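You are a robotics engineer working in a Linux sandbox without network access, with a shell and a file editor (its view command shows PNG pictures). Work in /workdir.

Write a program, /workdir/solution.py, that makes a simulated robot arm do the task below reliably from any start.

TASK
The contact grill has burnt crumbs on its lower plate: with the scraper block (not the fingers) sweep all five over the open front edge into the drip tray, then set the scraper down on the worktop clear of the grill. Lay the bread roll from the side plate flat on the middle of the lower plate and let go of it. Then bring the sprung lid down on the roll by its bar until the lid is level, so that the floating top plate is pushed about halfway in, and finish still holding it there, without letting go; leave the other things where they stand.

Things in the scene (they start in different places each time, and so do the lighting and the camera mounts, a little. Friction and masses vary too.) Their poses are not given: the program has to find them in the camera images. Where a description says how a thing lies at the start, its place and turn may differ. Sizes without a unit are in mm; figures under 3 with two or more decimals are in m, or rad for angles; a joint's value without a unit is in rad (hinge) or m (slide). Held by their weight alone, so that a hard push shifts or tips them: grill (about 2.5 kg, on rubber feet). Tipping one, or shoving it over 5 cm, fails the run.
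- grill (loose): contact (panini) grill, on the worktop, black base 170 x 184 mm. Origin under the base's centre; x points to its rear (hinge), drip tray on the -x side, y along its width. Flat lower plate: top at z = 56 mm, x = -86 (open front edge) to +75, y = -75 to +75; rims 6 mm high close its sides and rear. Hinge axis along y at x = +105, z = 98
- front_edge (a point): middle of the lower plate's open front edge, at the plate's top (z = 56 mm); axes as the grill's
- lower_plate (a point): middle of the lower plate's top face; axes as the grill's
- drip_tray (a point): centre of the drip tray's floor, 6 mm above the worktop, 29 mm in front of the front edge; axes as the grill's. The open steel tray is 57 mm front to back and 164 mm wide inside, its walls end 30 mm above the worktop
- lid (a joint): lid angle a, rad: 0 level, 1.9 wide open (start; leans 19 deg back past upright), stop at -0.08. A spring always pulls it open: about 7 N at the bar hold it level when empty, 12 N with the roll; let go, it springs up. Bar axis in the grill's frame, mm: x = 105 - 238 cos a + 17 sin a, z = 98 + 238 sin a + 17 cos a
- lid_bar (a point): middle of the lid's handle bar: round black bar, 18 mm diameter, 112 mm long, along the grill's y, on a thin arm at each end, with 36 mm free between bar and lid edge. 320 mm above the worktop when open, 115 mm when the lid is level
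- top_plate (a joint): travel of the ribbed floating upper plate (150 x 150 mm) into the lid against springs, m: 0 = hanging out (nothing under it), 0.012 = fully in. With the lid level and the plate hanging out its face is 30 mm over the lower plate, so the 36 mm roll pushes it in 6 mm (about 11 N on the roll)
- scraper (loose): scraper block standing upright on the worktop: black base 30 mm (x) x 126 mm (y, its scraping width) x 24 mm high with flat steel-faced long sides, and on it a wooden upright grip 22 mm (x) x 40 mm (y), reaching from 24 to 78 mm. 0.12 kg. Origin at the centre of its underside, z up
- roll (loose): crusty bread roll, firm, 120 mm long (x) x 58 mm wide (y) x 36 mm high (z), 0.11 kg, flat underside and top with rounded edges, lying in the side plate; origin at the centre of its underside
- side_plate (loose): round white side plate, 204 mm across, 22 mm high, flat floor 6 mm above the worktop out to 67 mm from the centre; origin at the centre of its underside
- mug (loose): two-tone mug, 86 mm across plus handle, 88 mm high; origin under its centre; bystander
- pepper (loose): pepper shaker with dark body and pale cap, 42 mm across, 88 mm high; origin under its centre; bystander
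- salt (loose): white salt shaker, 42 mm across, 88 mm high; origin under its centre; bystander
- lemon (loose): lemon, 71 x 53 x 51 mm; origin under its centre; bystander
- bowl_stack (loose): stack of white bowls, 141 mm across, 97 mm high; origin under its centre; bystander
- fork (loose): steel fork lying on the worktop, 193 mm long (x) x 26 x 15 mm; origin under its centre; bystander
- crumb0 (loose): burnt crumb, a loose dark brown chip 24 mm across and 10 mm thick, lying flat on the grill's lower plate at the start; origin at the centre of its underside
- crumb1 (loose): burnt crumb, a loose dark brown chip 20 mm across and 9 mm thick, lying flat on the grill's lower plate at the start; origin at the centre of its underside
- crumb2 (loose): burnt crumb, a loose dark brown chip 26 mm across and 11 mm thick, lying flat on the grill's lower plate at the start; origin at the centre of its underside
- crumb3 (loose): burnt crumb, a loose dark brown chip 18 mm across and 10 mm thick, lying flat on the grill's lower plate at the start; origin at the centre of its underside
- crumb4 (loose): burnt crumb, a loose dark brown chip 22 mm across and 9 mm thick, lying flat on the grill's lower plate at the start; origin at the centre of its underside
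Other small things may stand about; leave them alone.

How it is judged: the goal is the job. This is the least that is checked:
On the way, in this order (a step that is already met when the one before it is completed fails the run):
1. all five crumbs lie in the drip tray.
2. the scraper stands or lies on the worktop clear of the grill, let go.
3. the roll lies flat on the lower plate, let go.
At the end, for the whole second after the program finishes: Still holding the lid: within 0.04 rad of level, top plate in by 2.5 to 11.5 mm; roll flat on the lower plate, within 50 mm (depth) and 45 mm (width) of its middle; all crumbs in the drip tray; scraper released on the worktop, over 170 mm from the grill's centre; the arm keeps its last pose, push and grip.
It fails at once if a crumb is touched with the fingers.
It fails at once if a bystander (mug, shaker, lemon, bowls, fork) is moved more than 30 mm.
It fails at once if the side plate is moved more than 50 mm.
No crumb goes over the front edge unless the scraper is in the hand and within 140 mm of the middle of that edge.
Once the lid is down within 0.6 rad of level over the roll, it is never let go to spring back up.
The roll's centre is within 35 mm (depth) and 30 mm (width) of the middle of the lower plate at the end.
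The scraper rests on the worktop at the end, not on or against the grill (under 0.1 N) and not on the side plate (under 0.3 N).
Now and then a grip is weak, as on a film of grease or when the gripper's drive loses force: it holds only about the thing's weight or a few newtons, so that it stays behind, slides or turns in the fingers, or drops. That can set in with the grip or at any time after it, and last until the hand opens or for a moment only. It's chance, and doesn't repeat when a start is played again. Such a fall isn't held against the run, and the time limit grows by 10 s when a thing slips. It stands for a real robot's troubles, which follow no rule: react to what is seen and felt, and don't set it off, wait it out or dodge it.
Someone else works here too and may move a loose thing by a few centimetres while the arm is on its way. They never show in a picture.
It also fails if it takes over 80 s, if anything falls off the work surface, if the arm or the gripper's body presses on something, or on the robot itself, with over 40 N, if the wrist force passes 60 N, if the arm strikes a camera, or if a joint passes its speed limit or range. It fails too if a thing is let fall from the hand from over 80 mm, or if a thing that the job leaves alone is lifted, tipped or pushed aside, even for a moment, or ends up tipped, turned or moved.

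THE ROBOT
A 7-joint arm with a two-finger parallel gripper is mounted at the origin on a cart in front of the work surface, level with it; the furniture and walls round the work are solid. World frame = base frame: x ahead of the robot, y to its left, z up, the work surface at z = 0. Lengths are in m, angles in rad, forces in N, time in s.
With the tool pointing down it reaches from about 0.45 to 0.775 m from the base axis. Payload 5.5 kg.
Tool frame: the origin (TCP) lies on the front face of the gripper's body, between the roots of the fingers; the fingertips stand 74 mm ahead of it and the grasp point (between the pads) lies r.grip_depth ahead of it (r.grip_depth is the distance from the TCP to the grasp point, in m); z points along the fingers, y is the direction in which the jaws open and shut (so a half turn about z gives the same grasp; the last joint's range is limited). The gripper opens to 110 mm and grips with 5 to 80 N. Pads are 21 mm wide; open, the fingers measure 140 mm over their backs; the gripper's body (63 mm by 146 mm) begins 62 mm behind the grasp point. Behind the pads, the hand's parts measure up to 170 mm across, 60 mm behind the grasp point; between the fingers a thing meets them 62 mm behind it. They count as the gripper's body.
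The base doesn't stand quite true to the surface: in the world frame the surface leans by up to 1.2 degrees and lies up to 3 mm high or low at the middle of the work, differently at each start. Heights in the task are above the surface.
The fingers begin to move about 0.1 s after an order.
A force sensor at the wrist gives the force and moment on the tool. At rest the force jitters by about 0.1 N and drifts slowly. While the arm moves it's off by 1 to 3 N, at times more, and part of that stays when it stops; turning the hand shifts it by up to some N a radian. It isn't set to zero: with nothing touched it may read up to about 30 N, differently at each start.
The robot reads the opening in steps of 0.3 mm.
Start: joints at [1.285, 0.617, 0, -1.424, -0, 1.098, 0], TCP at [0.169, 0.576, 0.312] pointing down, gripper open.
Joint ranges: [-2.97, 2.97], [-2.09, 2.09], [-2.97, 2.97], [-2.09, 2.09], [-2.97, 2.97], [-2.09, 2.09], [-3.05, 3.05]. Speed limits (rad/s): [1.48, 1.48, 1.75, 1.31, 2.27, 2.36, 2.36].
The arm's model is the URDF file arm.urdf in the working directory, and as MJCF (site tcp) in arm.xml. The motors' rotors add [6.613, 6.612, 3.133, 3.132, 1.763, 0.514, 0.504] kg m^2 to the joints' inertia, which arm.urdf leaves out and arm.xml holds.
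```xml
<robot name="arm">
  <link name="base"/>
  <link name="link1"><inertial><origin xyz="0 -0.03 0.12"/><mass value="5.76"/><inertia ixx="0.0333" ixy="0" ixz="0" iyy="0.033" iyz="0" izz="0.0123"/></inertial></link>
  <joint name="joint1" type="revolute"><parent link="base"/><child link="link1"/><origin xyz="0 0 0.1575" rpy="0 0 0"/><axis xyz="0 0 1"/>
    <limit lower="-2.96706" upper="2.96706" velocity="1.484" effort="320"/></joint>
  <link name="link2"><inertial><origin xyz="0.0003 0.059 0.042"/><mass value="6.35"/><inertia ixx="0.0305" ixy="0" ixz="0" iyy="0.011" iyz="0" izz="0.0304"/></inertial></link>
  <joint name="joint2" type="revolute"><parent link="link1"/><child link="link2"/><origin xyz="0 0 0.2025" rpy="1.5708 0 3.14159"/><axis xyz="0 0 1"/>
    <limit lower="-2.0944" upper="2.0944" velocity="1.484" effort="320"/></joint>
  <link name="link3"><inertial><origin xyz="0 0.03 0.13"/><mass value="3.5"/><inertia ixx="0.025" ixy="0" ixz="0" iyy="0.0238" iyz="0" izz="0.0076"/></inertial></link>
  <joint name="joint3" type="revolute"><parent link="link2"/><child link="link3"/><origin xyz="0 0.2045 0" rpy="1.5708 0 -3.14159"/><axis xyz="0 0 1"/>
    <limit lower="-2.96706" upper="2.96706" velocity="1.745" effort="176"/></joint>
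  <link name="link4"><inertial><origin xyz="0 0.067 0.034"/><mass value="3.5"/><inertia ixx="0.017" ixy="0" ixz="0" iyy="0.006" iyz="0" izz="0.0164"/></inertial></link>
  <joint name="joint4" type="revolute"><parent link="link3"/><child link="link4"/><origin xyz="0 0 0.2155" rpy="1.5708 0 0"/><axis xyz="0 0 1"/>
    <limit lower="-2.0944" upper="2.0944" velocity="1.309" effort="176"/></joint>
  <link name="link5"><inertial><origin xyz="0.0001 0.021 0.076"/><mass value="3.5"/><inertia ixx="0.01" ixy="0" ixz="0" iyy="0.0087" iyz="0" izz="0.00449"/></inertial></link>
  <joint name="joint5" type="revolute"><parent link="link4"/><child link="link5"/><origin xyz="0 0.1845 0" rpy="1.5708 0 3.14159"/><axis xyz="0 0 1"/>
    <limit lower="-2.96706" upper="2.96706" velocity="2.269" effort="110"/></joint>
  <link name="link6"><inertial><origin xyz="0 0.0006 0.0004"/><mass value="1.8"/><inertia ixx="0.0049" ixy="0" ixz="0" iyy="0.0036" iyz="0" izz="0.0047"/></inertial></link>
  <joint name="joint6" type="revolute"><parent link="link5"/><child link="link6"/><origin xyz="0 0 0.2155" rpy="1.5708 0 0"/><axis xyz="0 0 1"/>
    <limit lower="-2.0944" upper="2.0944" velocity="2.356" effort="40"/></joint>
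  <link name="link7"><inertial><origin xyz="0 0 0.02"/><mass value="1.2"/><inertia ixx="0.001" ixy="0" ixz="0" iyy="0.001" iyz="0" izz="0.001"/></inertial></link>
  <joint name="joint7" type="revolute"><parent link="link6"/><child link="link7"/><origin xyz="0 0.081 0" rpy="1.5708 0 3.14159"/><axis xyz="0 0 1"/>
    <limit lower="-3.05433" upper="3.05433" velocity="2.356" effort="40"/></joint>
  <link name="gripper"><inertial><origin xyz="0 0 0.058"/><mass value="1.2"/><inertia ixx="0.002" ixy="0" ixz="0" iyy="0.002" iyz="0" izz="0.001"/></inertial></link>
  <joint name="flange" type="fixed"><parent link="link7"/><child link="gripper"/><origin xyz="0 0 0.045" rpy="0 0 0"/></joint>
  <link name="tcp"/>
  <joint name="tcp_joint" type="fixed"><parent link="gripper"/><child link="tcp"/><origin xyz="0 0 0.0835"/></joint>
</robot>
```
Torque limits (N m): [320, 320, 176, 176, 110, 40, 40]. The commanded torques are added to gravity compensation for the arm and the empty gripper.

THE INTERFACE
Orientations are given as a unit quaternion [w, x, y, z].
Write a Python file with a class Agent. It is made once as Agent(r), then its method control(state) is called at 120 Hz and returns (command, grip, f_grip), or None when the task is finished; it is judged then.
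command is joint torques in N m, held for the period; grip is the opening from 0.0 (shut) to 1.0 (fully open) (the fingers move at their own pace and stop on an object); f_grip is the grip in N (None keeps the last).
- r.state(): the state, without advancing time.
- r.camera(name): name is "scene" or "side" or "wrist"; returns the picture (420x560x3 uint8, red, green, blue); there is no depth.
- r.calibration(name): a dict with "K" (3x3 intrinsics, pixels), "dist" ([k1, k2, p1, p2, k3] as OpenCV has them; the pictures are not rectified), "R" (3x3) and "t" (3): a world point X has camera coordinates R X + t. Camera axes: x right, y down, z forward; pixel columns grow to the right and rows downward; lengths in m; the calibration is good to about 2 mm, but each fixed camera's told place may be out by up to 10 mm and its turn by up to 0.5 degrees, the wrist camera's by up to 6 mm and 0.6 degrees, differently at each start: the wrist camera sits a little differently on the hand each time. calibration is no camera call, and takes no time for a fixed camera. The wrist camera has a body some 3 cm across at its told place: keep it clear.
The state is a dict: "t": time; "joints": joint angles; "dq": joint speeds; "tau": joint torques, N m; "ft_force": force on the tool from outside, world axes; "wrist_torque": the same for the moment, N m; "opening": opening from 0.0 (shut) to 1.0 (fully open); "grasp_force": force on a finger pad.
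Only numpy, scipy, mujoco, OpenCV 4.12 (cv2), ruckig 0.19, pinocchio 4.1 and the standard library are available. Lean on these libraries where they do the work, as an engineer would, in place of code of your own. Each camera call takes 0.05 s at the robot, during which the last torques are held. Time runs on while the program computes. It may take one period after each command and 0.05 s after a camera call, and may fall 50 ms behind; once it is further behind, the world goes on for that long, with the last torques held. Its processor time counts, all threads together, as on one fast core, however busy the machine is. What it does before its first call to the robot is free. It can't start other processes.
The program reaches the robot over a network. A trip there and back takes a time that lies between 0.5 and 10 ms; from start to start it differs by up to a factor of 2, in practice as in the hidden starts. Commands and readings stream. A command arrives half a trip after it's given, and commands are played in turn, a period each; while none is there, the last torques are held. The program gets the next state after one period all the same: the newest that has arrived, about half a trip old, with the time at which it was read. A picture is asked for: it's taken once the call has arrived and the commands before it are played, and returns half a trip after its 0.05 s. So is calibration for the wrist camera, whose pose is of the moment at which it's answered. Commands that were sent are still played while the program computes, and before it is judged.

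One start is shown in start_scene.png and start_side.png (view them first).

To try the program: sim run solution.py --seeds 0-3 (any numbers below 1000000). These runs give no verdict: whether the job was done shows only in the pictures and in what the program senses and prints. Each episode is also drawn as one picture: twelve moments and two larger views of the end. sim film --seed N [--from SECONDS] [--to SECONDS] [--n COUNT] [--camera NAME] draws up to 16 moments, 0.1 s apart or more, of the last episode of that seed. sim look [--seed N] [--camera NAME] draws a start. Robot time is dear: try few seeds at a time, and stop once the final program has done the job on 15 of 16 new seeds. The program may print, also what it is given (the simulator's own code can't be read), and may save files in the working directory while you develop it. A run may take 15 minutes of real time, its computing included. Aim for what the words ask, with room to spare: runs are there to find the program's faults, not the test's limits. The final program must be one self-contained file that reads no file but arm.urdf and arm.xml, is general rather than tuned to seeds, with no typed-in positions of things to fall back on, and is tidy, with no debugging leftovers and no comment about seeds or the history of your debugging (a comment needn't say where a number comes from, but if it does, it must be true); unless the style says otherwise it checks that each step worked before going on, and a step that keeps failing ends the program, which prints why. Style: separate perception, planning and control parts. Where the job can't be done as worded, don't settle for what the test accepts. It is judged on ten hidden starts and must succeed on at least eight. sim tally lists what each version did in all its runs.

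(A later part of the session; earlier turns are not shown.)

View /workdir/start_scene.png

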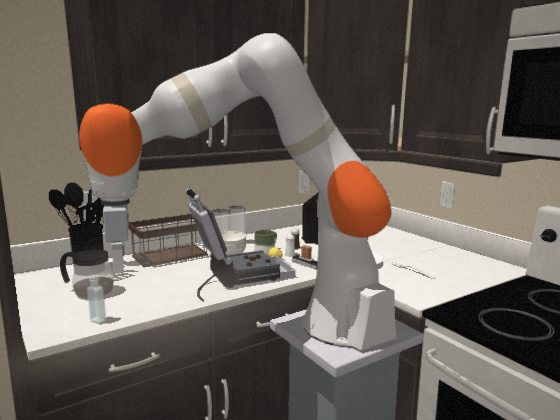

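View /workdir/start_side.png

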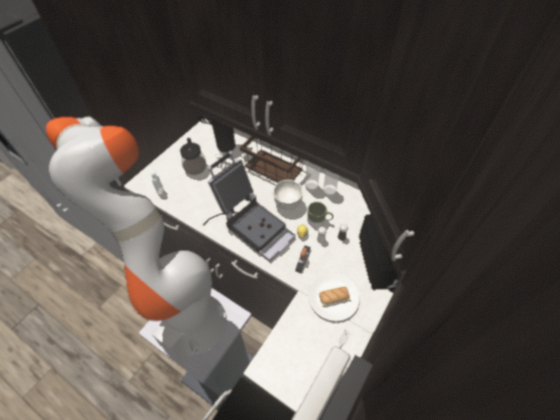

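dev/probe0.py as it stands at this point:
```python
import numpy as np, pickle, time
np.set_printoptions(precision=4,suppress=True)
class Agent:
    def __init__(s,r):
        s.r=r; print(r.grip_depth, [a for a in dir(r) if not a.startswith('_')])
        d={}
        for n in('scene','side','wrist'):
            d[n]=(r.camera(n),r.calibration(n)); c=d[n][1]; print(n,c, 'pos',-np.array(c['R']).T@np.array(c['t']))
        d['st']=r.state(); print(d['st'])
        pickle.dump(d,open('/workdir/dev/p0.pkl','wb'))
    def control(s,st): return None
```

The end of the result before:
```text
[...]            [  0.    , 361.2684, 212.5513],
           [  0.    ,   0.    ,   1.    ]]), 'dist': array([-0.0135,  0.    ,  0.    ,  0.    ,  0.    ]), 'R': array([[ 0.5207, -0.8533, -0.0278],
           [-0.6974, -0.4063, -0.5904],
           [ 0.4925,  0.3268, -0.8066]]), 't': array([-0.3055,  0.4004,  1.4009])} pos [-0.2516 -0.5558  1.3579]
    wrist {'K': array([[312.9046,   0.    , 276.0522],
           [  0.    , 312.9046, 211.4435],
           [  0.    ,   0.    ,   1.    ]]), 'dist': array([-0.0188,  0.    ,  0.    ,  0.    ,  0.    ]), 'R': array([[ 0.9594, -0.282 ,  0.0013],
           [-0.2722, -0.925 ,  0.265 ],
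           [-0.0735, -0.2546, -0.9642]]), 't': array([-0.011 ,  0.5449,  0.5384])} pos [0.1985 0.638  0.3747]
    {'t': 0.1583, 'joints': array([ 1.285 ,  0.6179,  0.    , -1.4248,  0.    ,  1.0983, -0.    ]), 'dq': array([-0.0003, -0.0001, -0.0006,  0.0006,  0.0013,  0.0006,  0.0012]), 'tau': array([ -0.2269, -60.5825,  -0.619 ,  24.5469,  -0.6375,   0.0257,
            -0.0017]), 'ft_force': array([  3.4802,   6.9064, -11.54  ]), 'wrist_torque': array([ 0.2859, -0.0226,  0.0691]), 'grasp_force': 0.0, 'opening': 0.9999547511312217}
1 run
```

```bash
cd /workdir; cat > dev/a.py <<'E'
import numpy as np, pickle, mujoco, cv2
np.set_printoptions(precision=4,suppress=True)
d=pickle.load(open('dev/p0.pkl','rb'))
m=mujoco.MjModel.from_xml_path('arm.xml');D=mujoco.MjData(m);D.qpos[:]=d['st']['joints'];mujoco.mj_forward(m,D)
p=D.site_xpos[0];R=D.site_xmat[0].reshape(3,3);print(p,R)
c=d['wrist'][1];print('cam in tool',R.T@(-c['R'].T@c['t']-p));print(R.T@c['R'].T)
def ortho(img,c,z,x0=-0.1,x1=1.1,y0=-0.9,y1=0.8,res=0.0015):
    xs=np.arange(x1,x0,-res);ys=np.arange(y1,y0,-res)
    Y,X=np.meshgrid(ys,xs);P=np.stack([X,Y,0*X+z],-1)@c['R'].T+c['t'];u=P[...,:2]/P[...,2:];u*=1+c['dist'][0]*(u**2).sum(-1,keepdims=True)
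    u=(u*c['K'][0,0]+c['K'][:2,2]).astype('f4');o=cv2.remap(img,u[...,0],u[...,1],cv2.INTER_CUBIC)[...,::-1].copy()
    for x in np.arange(x0,x1,.1): cv2.line(o,(0,int((x1-x)/res)),(2000,int((x1-x)/res)),(0,200,0),1);cv2.putText(o,'%.1f'%x,(0,int((x1-x)/res)),0,.5,(0,0,255))
    for y in np.arange(y0,y1,.1): cv2.line(o,(int((y1-y)/res),0),(int((y1-y)/res),2000),(0,200,0),1);cv2.putText(o,'%.1f'%y,(int((y1-y)/res),15),0,.5,(0,0,255))
    return o
cv2.imwrite('dev/m.png',ortho(*d['side'],0))
g=lambda i:(255*(i[...,::-1]/255.)**.55).astype('u1')
cv2.imwrite('dev/m2.png',cv2.resize(np.vstack([g(d['scene'][0]),g(d['side'][0])]),None,fx=2,fy=2,interpolation=cv2.INTER_CUBIC))
E
python dev/a.py
```

View /workdir/dev/m.png

View /workdir/dev/m2.png

```text
[0.1691 0.5754 0.311 ] [[-0.2819 -0.9594  0.0002]
 [-0.9594  0.2819  0.0006]
 [-0.0006  0.     -1.    ]]
cam in tool [-0.0684 -0.0106 -0.0637]
[[ 0.0001  0.9641  0.2656]
 [-1.      0.0004 -0.0013]
 [-0.0013 -0.2656  0.9641]]
```

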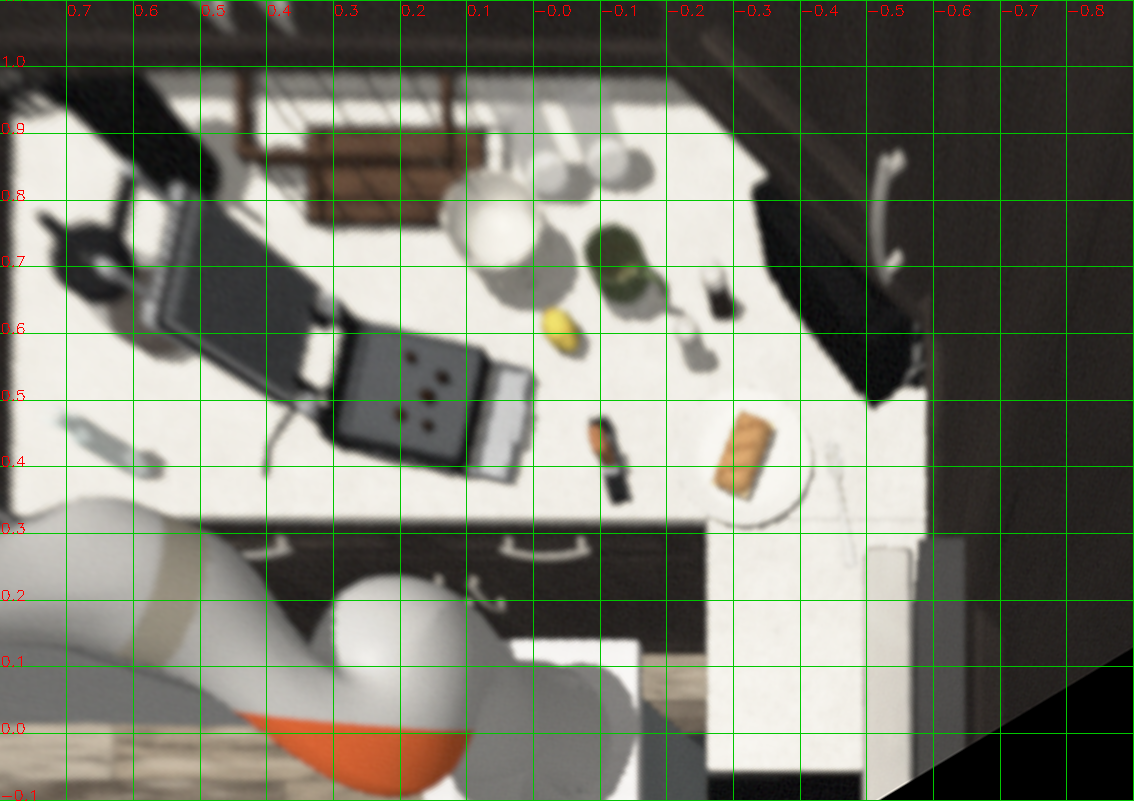

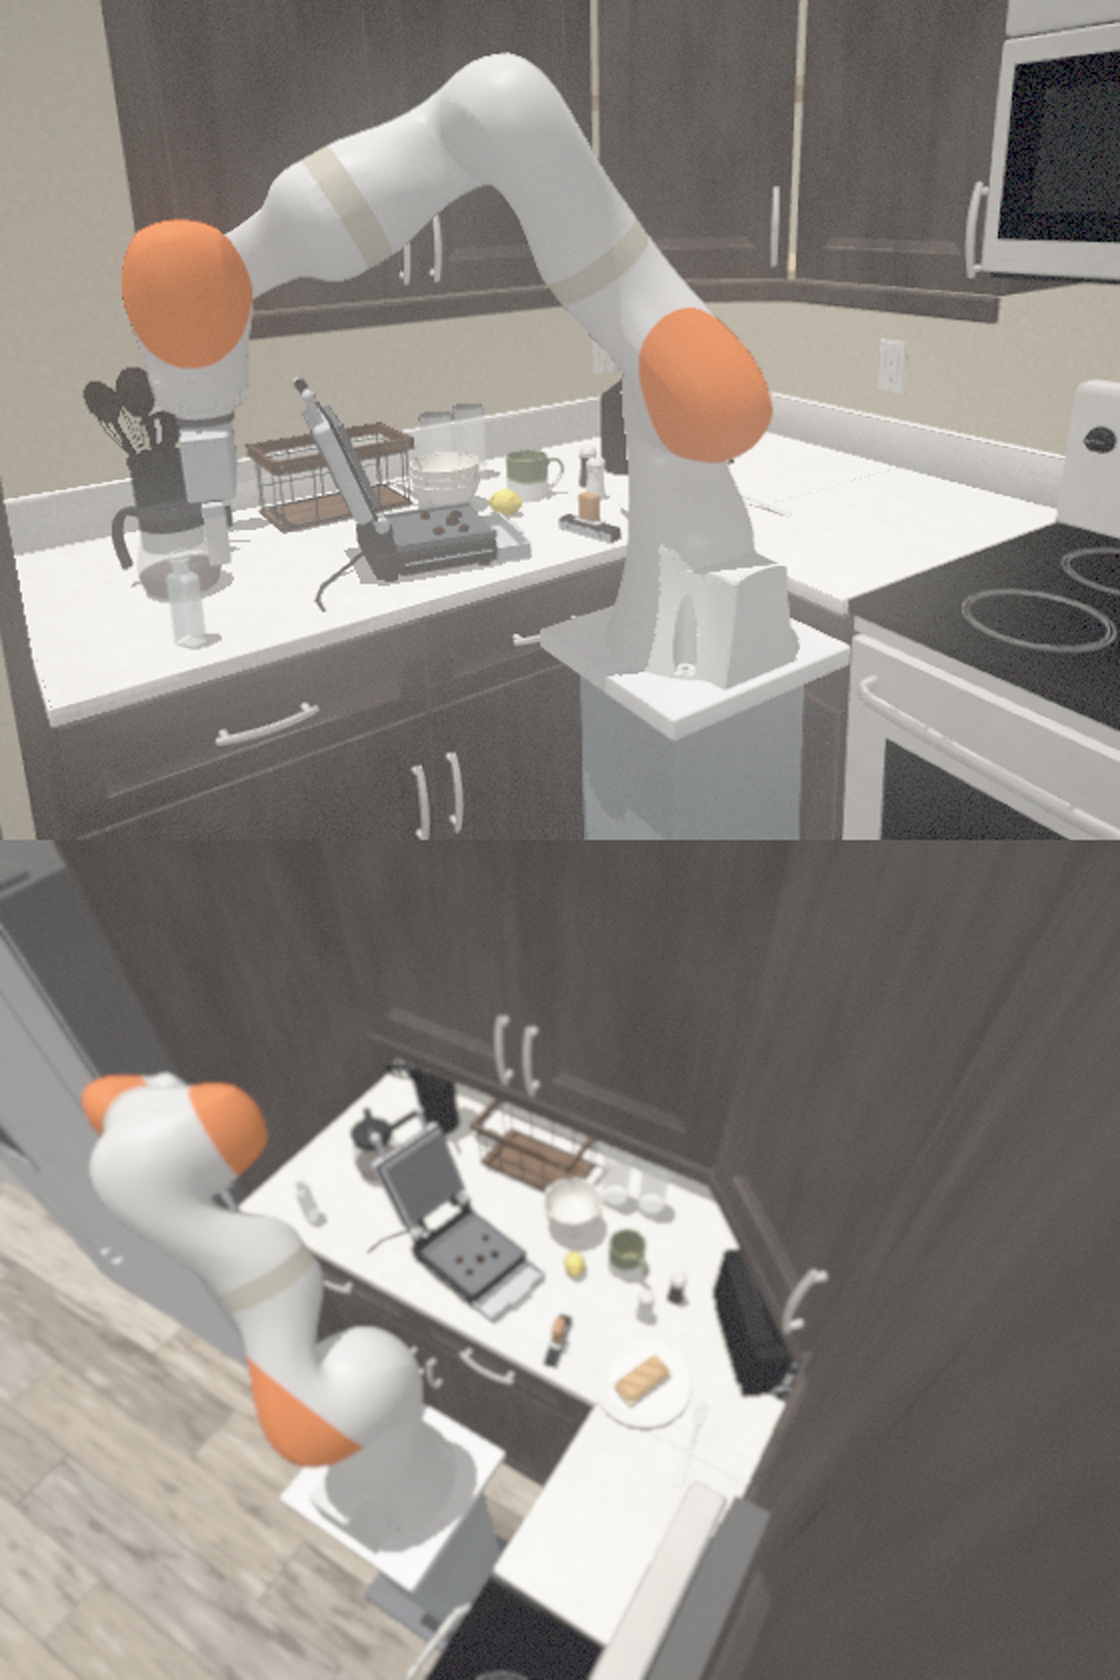

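```bash
cd /workdir; cat > dev/b.py <<'E'
import numpy as np, pickle, cv2
np.set_printoptions(precision=3,suppress=True)
d=pickle.load(open('dev/p0.pkl','rb'))
def ray(c,uv):
    n=cv2.undistortPoints(np.array([[uv]],float),c['K'],c['dist'])[0,0];v=c['R'].T@np.r_[n,1];return -c['R'].T@c['t'],v/np.linalg.norm(v)
def tri(a,b):
    A=0;B=0;rs=[ray(d['scene'][1],np.array(a)/2),ray(d['side'][1],(np.array(b)-[0,840])/2)]
    for o,v in rs: P=np.eye(3)-np.outer(v,v);A=A+P;B=B+P@o
    X=np.linalg.solve(A,B);return X,np.linalg.norm(np.cross(X-o,v))
for n,a,b in[('h1 bot',(405,283),(506,1083)),('h2 bot',(437,280),(534,1093)),('h2 top',(437,216),(531,1027)),('diag h bot',(776,264),(785,1342)),('diag h top',(776,187),(818,1272)),('corner',(690,302),(712,1190)),('bar',(300,385),(395,1125)),('ctr corner',(846,602),(497,1573)),('bottle top',(180,555),(300,1185)),('utensil',(130,370),(398,1065))]: print(n,*tri(a,b))
# cabinet lower front edge
for uv in[(260,338),(380,326),(560,310)]:
    o,v=ray(d['scene'][1],np.array(uv)/2);print([o+v*(x-o[0])/v[0] for x in(.62,.66)])
for uv in[(995,322),(985,270),(1110,275)]:
    o,v=ray(d['scene'][1],np.array(uv)/2);print([o+v*(y-o[1])/v[1] for y in(-.5,-.58)])
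E
python dev/b.py
```

```text
h1 bot [0.61  0.106 0.462] 0.003536589485224301
h2 bot [0.611 0.043 0.462] 0.004451301120770571
h2 top [0.618 0.041 0.584] 0.01946932279488031
diag h bot [ 0.351 -0.544  0.451] 7.759705993421642e-06
diag h top [ 0.369 -0.549  0.595] 0.0063268123674011835
corner [ 0.496 -0.381  0.433] 0.07592306380627536
bar [0.519 0.338 0.328] 0.0006620840707482262
ctr corner [-0.058 -0.272 -0.009] 0.004472773487335953
bottle top [0.394 0.57  0.141] 0.0041595669971339665
utensil [0.722 0.519 0.318] 0.04067117306167208
[array([0.62 , 0.362, 0.393]), array([0.66 , 0.35 , 0.387])]
[array([0.62 , 0.153, 0.388]), array([0.66 , 0.135, 0.381])]
[array([ 0.62 , -0.229,  0.373]), array([ 0.66 , -0.255,  0.366])]
[array([-0.123, -0.5  ,  0.397]), array([-0.074, -0.58 ,  0.382])]
[array([-0.1  , -0.5  ,  0.472]), array([-0.049, -0.58 ,  0.461])]
[array([-0.275, -0.5  ,  0.476]), array([-0.235, -0.58 ,  0.465])]
```

```bash
cd /workdir; cat > dev/core0.py <<'E'
import numpy as np, mujoco, pickle, time, os
from scipy.spatial.transform import Rotation as Rot
np.set_printoptions(precision=4,suppress=True,linewidth=160)
DT=1/120
VMAX=np.array([1.48,1.48,1.75,1.31,2.27,2.36,2.36])
def rz(a): c,s=np.cos(a),np.sin(a);return np.array([[c,-s,0],[s,c,0],[0,0,1.]])
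def ry(a): c,s=np.cos(a),np.sin(a);return np.array([[c,0,s],[0,1.,0],[-s,0,c]])
def rx(a): c,s=np.cos(a),np.sin(a);return np.array([[1.,0,0],[0,c,-s],[0,s,c]])
def down(yaw): return rz(yaw)@rx(np.pi)
def ik(p,R):
    w=p-0.2095*R[:,2]-[0,0,.36];d=np.linalg.norm(w);q1=np.arctan2(w[1],w[0])
    e=np.arccos(np.clip((d*d-.42**2-.16)/(2*.42*.4),-1,1))
    q2=np.arctan2(np.hypot(*w[:2]),w[2])-np.arctan2(.4*np.sin(e),.42+.4*np.cos(e))
    W=(rz(q1)@ry(q2+e)).T@R
    return np.array([q1,q2,0,-e,np.arctan2(W[1,2],W[0,2]),np.arccos(W[2,2]),np.arctan2(W[2,1],-W[2,0])])
m=mujoco.MjModel.from_xml_path('/workdir/arm.xml');D=mujoco.MjData(m)
def fk(q):
    D.qpos[:]=q;mujoco.mj_kinematics(m,D);return D.site_xpos[0].copy(),D.site_xmat[0].reshape(3,3).copy()
class Agent:
    def __init__(s,r):
        s.r=r;s.st=r.state();s.q=s.st['joints'].copy();s.v=np.zeros(7);s.a=np.zeros(7);s.I=np.zeros(7);s.g=s.run();s.log=[];s.pics=[];m.opt.gravity[:]=0
    def move(s,q1):
        q0=s.q.copy();T=max(np.max(abs(q1-q0)/VMAX)*1.875/.65,np.sqrt(5.8*np.max(abs(q1-q0))/4));n=int(T/DT)+1;T=n*DT
        for i in range(1,n+1):
            u=i/n;s.q=q0+(q1-q0)*(10*u**3-15*u**4+6*u**5);s.v=(q1-q0)*30*u*u*(1-u)**2/T;s.a=(q1-q0)*(60*u-180*u*u+120*u**3)/T/T;yield
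        for i in range(40): yield
    def snap(s,n):
        c=s.r.calibration(n);s.pics.append(dict(name=n,img=s.r.camera(n),cal=c,q=s.st['joints'].copy()))
    def run(s):
        s.snap('side');s.snap('scene');yield
        for p,R in [((.36,.30,.44),down(2.6)),((.46,-.02,.42),down(np.pi/2)),((.47,.08,.28),down(np.pi/2)),((.47,-.17,.26),down(np.pi/2)),((.40,-.30,.26),down(np.pi*.8))]:
            q=ik(np.array(p),R);assert np.allclose(fk(q)[0],p,atol=1e-4) and np.allclose(fk(q)[1],R,atol=1e-3);print(q)
            yield from s.move(q);s.snap('wrist')
        s.snap('scene');s.snap('side')
        k=0
        while os.path.exists(f'/workdir/dev/v{k}.pkl'):k+=1
        pickle.dump(dict(pics=s.pics,log=s.log),open(f'/workdir/dev/v{k}.pkl','wb'));print('saved',k)
    def control(s,st):
        s.st=st
        try: next(s.g)
        except StopIteration: return None
        D.qpos[:]=st['joints'];D.qvel[:]=s.v;mujoco.mj_forward(m,D);M=np.zeros((7,7))
        for i in range(7): mujoco.mj_mulM(m,D,M[i],np.eye(7)[i])
        e=s.q-s.v*.012-st['joints'];ed=s.v-s.a*.012-st['dq'];s.I+=M@e*324*4*DT
        tau=M@(s.a+324*e+30*ed)+D.qfrc_bias+s.I
        s.log.append(dict(st,qr=s.q,vr=s.v,ar=s.a,cmd=tau,ff=M@s.a+D.qfrc_bias,e=e))
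        return tau,1.,20
if __name__=='__main__':
    q0=np.array([1.285,0.617,0,-1.424,0,1.098,0]);print(ik(*fk(q0)))
    for p,R in [((.36,.30,.44),down(2.6)),((.46,-.02,.42),down(np.pi/2)),((.47,.08,.28),down(np.pi/2)),((.47,-.17,.26),down(np.pi/2)),((.40,-.30,.26),down(np.pi*.8))]:
        q=ik(np.array(p),R);print(q,fk(q)[0],fk((q+q0)/2)[0]);q0=q
E
python dev/core0.py
```

```text
[ 1.285  0.617  0.    -1.424  0.     1.098 -0.   ]
[ 0.6947  0.2097  0.     -1.6691  0.      1.2627  1.2363] [0.36 0.3  0.44] [0.2958 0.4506 0.3834]
[-0.0435  0.207   0.     -1.7255  0.      1.2091  1.5273] [ 0.46 -0.02  0.42] [0.4402 0.1487 0.43  ]
[ 0.1686  0.4133  0.     -1.8492 -0.      0.8791  1.7394] [0.47 0.08 0.28] [0.473  0.0296 0.3494]
[-0.3471  0.4883  0.     -1.7947  0.      0.8586  1.2237] [ 0.47 -0.17  0.26] [ 0.4865 -0.0435  0.2703]
[-0.6435  0.4887  0.     -1.7941  0.      0.8588 -0.0152] [ 0.4  -0.3   0.26] [ 0.4398 -0.2376  0.26  ]
```

```bash
cd /workdir; sim run dev/core0.py --seeds 0; cat > dev/show.py <<'E'
import pickle,sys,cv2,numpy as np
d=pickle.load(open(sys.argv[1],'rb'));ims=[p['img'][...,::-1] for p in d['pics']][int(sys.argv[2]):int(sys.argv[3])]
while len(ims)%3: ims.append(ims[0]*0)
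cv2.imwrite('/workdir/dev/m.png',np.vstack([np.hstack(ims[i:i+3]) for i in range(0,len(ims),3)]))
E
python dev/show.py dev/v0.pkl 2 9
```

View /workdir/dev/m.png

```text
seed 0: ran (9.64 s)
  peaks (forces smoothed over 0.04 s; joint_speed as a share of its limit): {'wrist_N': 4.66, 'joint_speed': 0.65}
  printed:
    [ 0.6947  0.2097  0.     -1.6691  0.      1.2627  1.2363]
    [-0.0435  0.207   0.     -1.7255  0.      1.2091  1.5273]
    [ 0.1686  0.4133  0.     -1.8492 -0.      0.8791  1.7394]
    [-0.3471  0.4883  0.     -1.7947  0.      0.8586  1.2237]
    [-0.6435  0.4887  0.     -1.7941  0.      0.8588 -0.0152]
    saved 0
seed 0 drawn, picture: /workdir/pics/film_2_0.png
1 run
```

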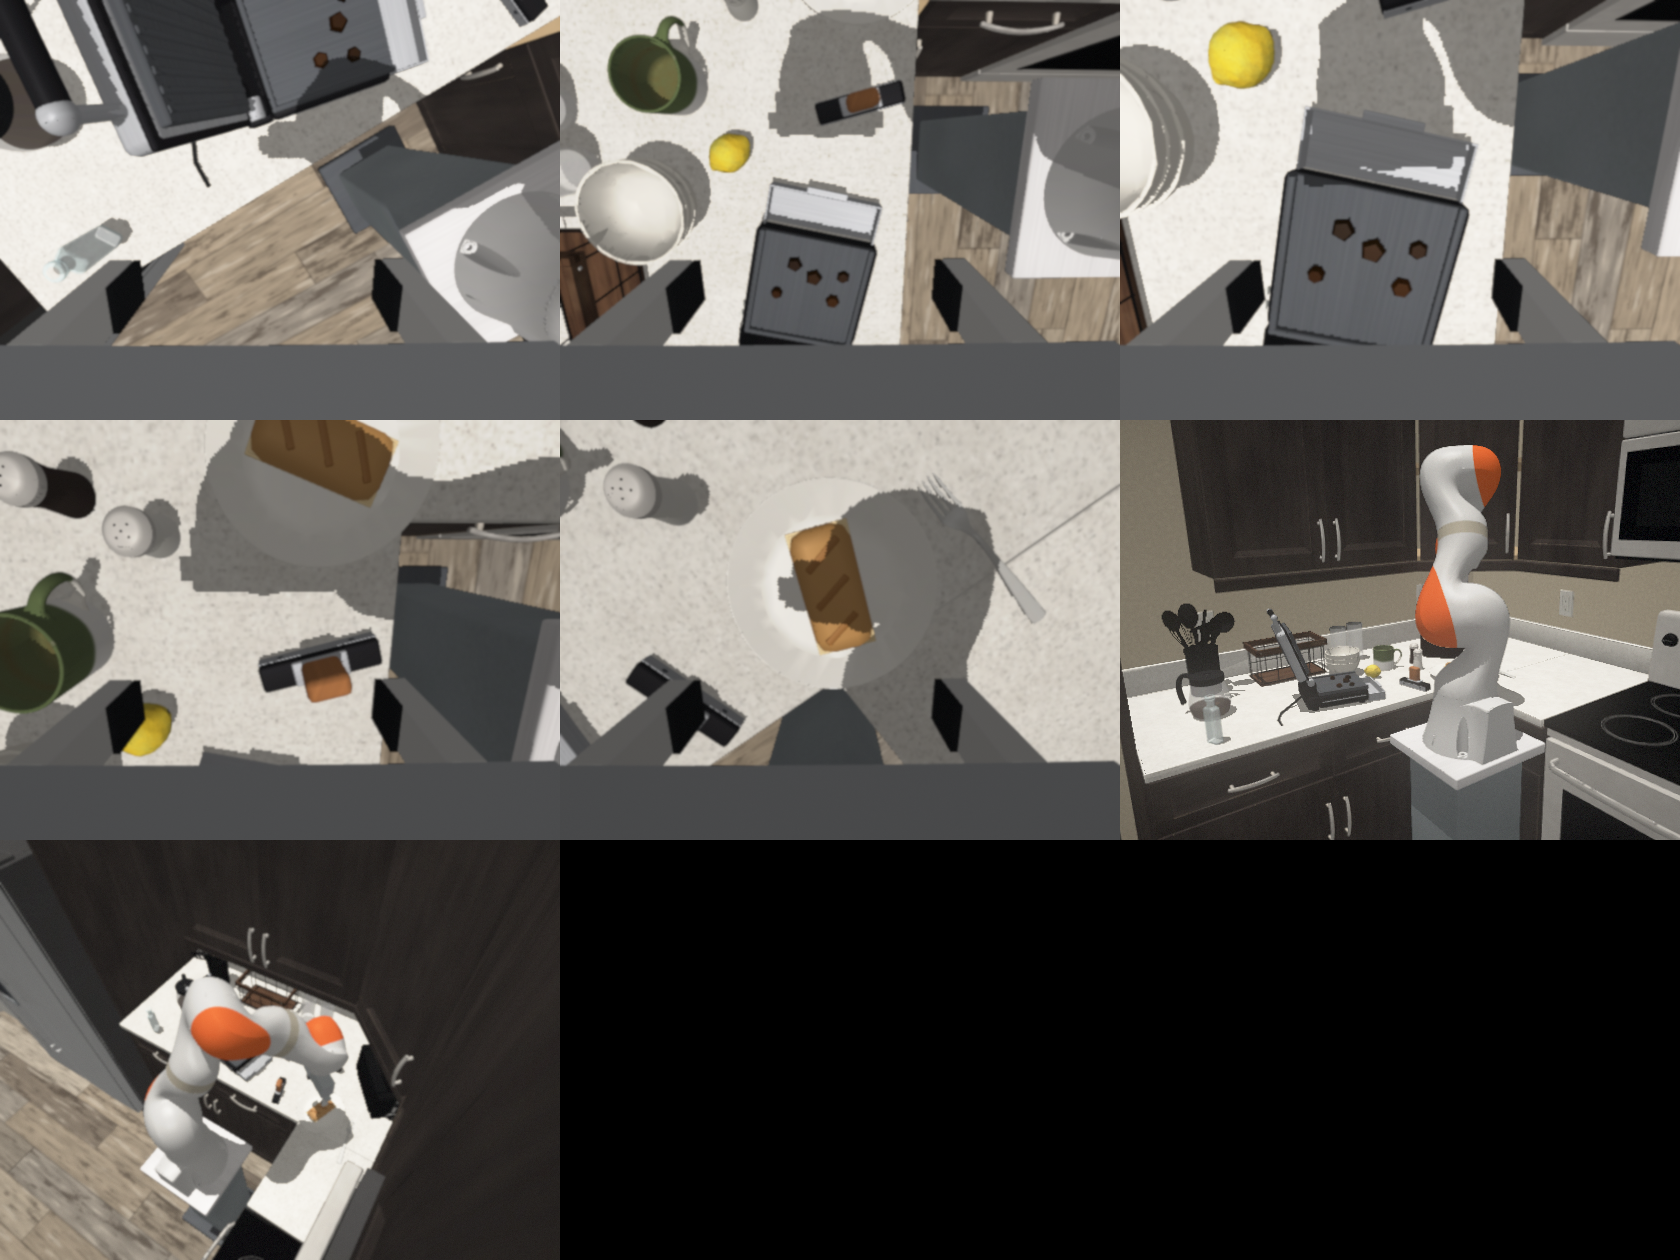

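```bash
cd /workdir; python -c "import matplotlib" ; cat > dev/c.py <<'E'
import pickle,numpy as np
np.set_printoptions(precision=2,suppress=True,linewidth=190)
d=pickle.load(open('dev/v0.pkl','rb'));L=d['log']
for l in L[:460:12]: print('%.3f'%l['t'],l['e']*1e3,l['cmd']-l['ff'],l['vr'][[0,1,3,5,6]],l['ft_force'])
import sys;sys.path.insert(0,'dev');from core0 import *
for p in d['pics']:
    if p['name']=='wrist':
        x,R=fk(p['q']);c=p['cal'];print(R.T@(-c['R'].T@c['t']-x),Rot.from_matrix(R.T@c['R'].T).as_rotvec())
E
python dev/c.py; mkdir -p dev/looks; for s in $(seq 10 39); do f=$(sim look --seed $s --camera side | cut -d' ' -f2); cp $f dev/looks/side_$s.png; done; for s in $(seq 0 5); do f=$(sim look --seed $s --camera wrist | cut -d' ' -f2); cp $f dev/looks/wrist_$s.png; done
python -c "
import cv2,numpy as np
c=[cv2.imread(f'dev/looks/side_{i}.png')[110:370,130:420] for i in range(10,40)]
cv2.imwrite('dev/m.png',np.vstack([np.hstack(c[i:i+6]) for i in range(0,30,6)]))
c=[cv2.imread(f'dev/looks/wrist_{i}.png')[200:] for i in range(6)]
cv2.imwrite('dev/m2.png',np.vstack([np.hstack(c[i:i+2]) for i in range(0,6,2)]))
"
```

View /workdir/dev/m.png

View /workdir/dev/m2.png

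```text
0.000 [0. 0. 0. 0. 0. 0. 0.] [ 0.59  0.23  0.28 -0.01 -0.03 -0.05 -0.  ] [0. 0. 0. 0. 0.] [  3.54   6.85 -11.48]
0.208 [ 0.12  0.08 -0.    0.09 -0.   -0.01 -0.24] [ 0.68  0.32  0.14  0.16  0.03 -0.02 -0.04] [-0.04 -0.03 -0.02  0.01  0.09] [  2.15   7.95 -11.67]
0.308 [ 0.06  0.07  0.04  0.03 -0.    0.   -0.08] [-0.24 -0.25  0.02 -0.12 -0.02  0.03  0.04] [-0.15 -0.11 -0.06  0.04  0.32] [  1.43   8.77 -11.39]
0.408 [-0.12 -0.06  0.06 -0.07  0.01  0.02  0.48] [-1.12 -0.14 -0.03 -0.21  0.06  0.05  0.25] [-0.29 -0.2  -0.12  0.08  0.62] [  0.76   8.12 -11.59]
0.508 [-0.31 -0.18  0.12 -0.16  0.02  0.07  1.09] [-2.13 -1.36 -0.18 -0.37  0.05  0.06  0.38] [-0.44 -0.3  -0.18  0.12  0.92] [  1.4    9.54 -12.42]
0.608 [-0.4  -0.26  0.16 -0.2   0.04  0.14  1.47] [-2.81 -1.61 -0.14 -0.58 -0.12  0.09  0.53] [-0.57 -0.39 -0.24  0.16  1.19] [  0.55   9.23 -12.31]
0.708 [-0.46 -0.26  0.18 -0.22  0.07  0.18  1.56] [-3.25 -1.68 -0.04 -0.41  0.06  0.09  0.6 ] [-0.67 -0.46 -0.28  0.19  1.4 ] [  1.11   6.84 -10.6 ]
0.808 [-0.45 -0.26  0.16 -0.23  0.02  0.13  1.47] [-3.24 -2.04  0.14 -0.69  0.03  0.07  0.7 ] [-0.72 -0.5  -0.3   0.2   1.51] [  1.97   6.69 -12.4 ]
0.908 [-0.35 -0.2   0.13 -0.19  0.02  0.08  1.17] [-3.43 -2.64 -0.11 -0.5   0.02  0.09  0.71] [-0.73 -0.5  -0.3   0.2   1.52] [  5.4    4.67 -13.69]
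1.008 [-0.21 -0.1   0.12 -0.14  0.    0.03  0.7 ] [-3.15 -2.11  0.05 -0.73  0.05  0.09  0.66] [-0.68 -0.47 -0.28  0.19  1.42] [  7.76   5.9  -11.79]
1.108 [-0.11 -0.04  0.03 -0.07 -0.   -0.02  0.17] [-2.91 -1.84 -0.26 -0.48 -0.06  0.07  0.57] [-0.59 -0.41 -0.24  0.16  1.23] [  6.54   4.84 -10.77]
1.208 [ 0.04  0.02 -0.05  0.04 -0.03 -0.01 -0.36] [-2.61 -1.31 -0.17 -0.33 -0.04  0.09  0.46] [-0.46 -0.32 -0.19  0.13  0.97] [  7.77   5.53 -11.63]
1.308 [ 0.22  0.15 -0.09  0.12 -0.04 -0.07 -0.87] [-1.66 -0.68  0.   -0.23  0.06  0.03  0.29] [-0.32 -0.22 -0.13  0.09  0.67] [  3.05   3.44 -11.8 ]
1.408 [ 0.45  0.21 -0.14  0.19 -0.05 -0.15 -1.3 ] [-0.46 -0.89 -0.08 -0.12  0.01  0.    0.15] [-0.18 -0.12 -0.07  0.05  0.37] [  4.83   3.84 -11.73]
1.508 [ 0.54  0.28 -0.18  0.21 -0.05 -0.14 -1.6 ] [-0.05  0.17 -0.02  0.07 -0.06  0.01 -0.02] [-0.06 -0.04 -0.02  0.02  0.12] [  5.67   3.55 -11.48]
1.608 [ 0.59  0.31 -0.18  0.26 -0.05 -0.16 -1.69] [ 0.67  0.36  0.31  0.05 -0.04 -0.06 -0.08] [-0. -0. -0.  0.  0.] [  4.9    4.37 -11.24]
1.708 [ 0.43  0.22 -0.12  0.22 -0.01 -0.09 -1.21] [ 0.38  0.25  0.15 -0.22 -0.04 -0.01  0.  ] [-0. -0. -0.  0.  0.] [  4.92   4.45 -11.62]
1.808 [ 0.2   0.09 -0.06  0.08  0.01 -0.02 -0.54] [ 0.21 -0.16  0.17  0.09 -0.06  0.   -0.01] [-0. -0. -0.  0.  0.] [  4.89   4.42 -11.78]
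1.908 [ 0.03  0.04 -0.08  0.    0.04  0.   -0.19] [ 0.33 -0.35 -0.   -0.23 -0.02  0.01 -0.01] [-0. -0. -0.  0.  0.] [  4.93   4.27 -11.75]
2.058 [-0.01  0.14  0.13 -0.08  0.02  0.12 -0.2 ] [ 0.57  0.58  0.32 -0.18 -0.01  0.04 -0.02] [-0.02 -0.   -0.   -0.    0.01] [  4.62   4.94 -11.6 ]
2.158 [ 0.15  0.    0.02 -0.   -0.01  0.06 -0.08] [ 0.11 -0.43 -0.16 -0.06 -0.   -0.01 -0.  ] [-0.13 -0.   -0.01 -0.01  0.05] [  3.28   5.68 -11.92]
2.258 [-0.03 -0.06 -0.01  0.01 -0.01 -0.08  0.13] [-0.78 -0.13 -0.23  0.15 -0.01 -0.03  0.05] [-0.32 -0.   -0.02 -0.02  0.12] [  4.36   6.68 -10.18]
2.358 [-0.32 -0.08  0.07  0.01 -0.   -0.12  0.26] [-2.16 -0.29 -0.06  0.07 -0.   -0.04  0.09] [-0.52 -0.   -0.04 -0.04  0.2 ] [  2.89   6.52 -11.8 ]
2.458 [-0.6  -0.02  0.14 -0.02  0.04 -0.07  0.36] [-2.86 -0.12  0.2  -0.2   0.04 -0.    0.11] [-0.71 -0.   -0.05 -0.05  0.28] [  3.25   6.28 -12.43]
2.558 [-0.69 -0.02  0.2  -0.06  0.07 -0.07  0.44] [-3.5  -0.63  0.12 -0.11 -0.05 -0.01  0.16] [-0.86 -0.   -0.07 -0.06  0.34] [  4.13   5.45 -10.13]
2.658 [-0.68  0.03  0.23 -0.04  0.09 -0.1   0.4 ] [-4.33  0.36 -0.09  0.    0.03 -0.05  0.19] [-0.94 -0.   -0.07 -0.07  0.37] [  5.62   4.83 -11.7 ]
2.758 [-0.56 -0.01  0.16 -0.02  0.08 -0.06  0.32] [-4.41 -0.36 -0.21 -0.15 -0.02  0.01  0.18] [-0.96 -0.   -0.07 -0.07  0.38] [  7.54   6.87 -14.05]
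2.858 [-0.41  0.01  0.12 -0.03  0.05 -0.03  0.2 ] [-4.35 -0.07 -0.13 -0.23  0.05 -0.03  0.16] [-0.9  -0.   -0.07 -0.07  0.35] [  5.46   1.04 -10.87]
2.958 [-0.15 -0.04  0.02 -0.03 -0.03  0.01  0.06] [-3.32 -0.25  0.21 -0.27  0.02 -0.02  0.16] [-0.78 -0.   -0.06 -0.06  0.31] [  3.93   1.88 -10.12]
3.058 [ 0.1  -0.01 -0.06  0.01 -0.03  0.02 -0.05] [-2.28  0.25  0.07  0.05  0.03 -0.    0.08] [-0.6  -0.   -0.05 -0.04  0.24] [ 4.39  1.41 -9.12]
3.158 [ 0.36  0.01 -0.13  0.04 -0.05  0.03 -0.24] [-1.85 -0.19  0.01 -0.01  0.   -0.    0.06] [-0.4  -0.   -0.03 -0.03  0.16] [  2.85   0.81 -12.49]
3.258 [ 0.61 -0.   -0.2   0.04 -0.04  0.05 -0.36] [-0.53  0.29  0.12 -0.07  0.07  0.02  0.03] [-0.2  -0.   -0.02 -0.01  0.08] [  4.17   1.24 -11.41]
3.358 [ 0.73  0.02 -0.15  0.07 -0.06  0.06 -0.44] [ 0.14  0.08  0.09 -0.03  0.02 -0.01 -0.03] [-0.05 -0.   -0.   -0.    0.02] [  3.24   1.02 -11.94]
3.458 [ 0.79 -0.02 -0.21  0.06 -0.03  0.1  -0.43] [ 0.93 -0.31  0.25  0.23  0.05  0.01 -0.02] [-0. -0. -0. -0.  0.] [  3.18   3.09 -11.54]
3.558 [ 0.46 -0.01 -0.21  0.03 -0.02  0.08 -0.28] [-0.17 -0.03 -0.18  0.02  0.02  0.    0.  ] [-0. -0. -0. -0.  0.] [  3.3    3.04 -11.7 ]
3.658 [ 0.17  0.02 -0.11 -0.01 -0.02  0.04 -0.12] [ 0.06  0.11 -0.01  0.17  0.02 -0.    0.  ] [-0. -0. -0. -0.  0.] [  3.12   3.22 -11.74]
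3.758 [ 0.04 -0.01 -0.05 -0.02 -0.03  0.01 -0.02] [-0.13  0.34  0.04  0.13  0.02  0.01 -0.01] [-0. -0. -0. -0.  0.] [  3.25   3.17 -11.65]
3.917 [-0.32 -0.16  0.08  0.17  0.08  0.55 -0.23] [-1.04 -1.85 -0.    0.45  0.01  0.18 -0.07] [ 0.08  0.08 -0.05 -0.13  0.08] [ 2.83  1.46 -9.61]
4.017 [-0.1  -0.18  0.01  0.1   0.    0.14 -0.05] [ 1.41  1.25 -0.01 -0.44  0.06 -0.17  0.09] [ 0.32  0.31 -0.19 -0.5   0.32] [ 2.09  1.54 -6.44]
[-0.0684 -0.0106 -0.0637] [-0.21    0.212  -1.5602]
[-0.0684 -0.0106 -0.0637] [-0.21    0.212  -1.5602]
[-0.0684 -0.0106 -0.0637] [-0.21    0.212  -1.5602]
[-0.0684 -0.0106 -0.0637] [-0.21    0.212  -1.5602]
[-0.0684 -0.0106 -0.0637] [-0.21    0.2121 -1.5602]
Traceback (most recent call last):
  File "<string>", line 1, in <module>
    import matplotlib
ModuleNotFoundError: No module named 'matplotlib'
```

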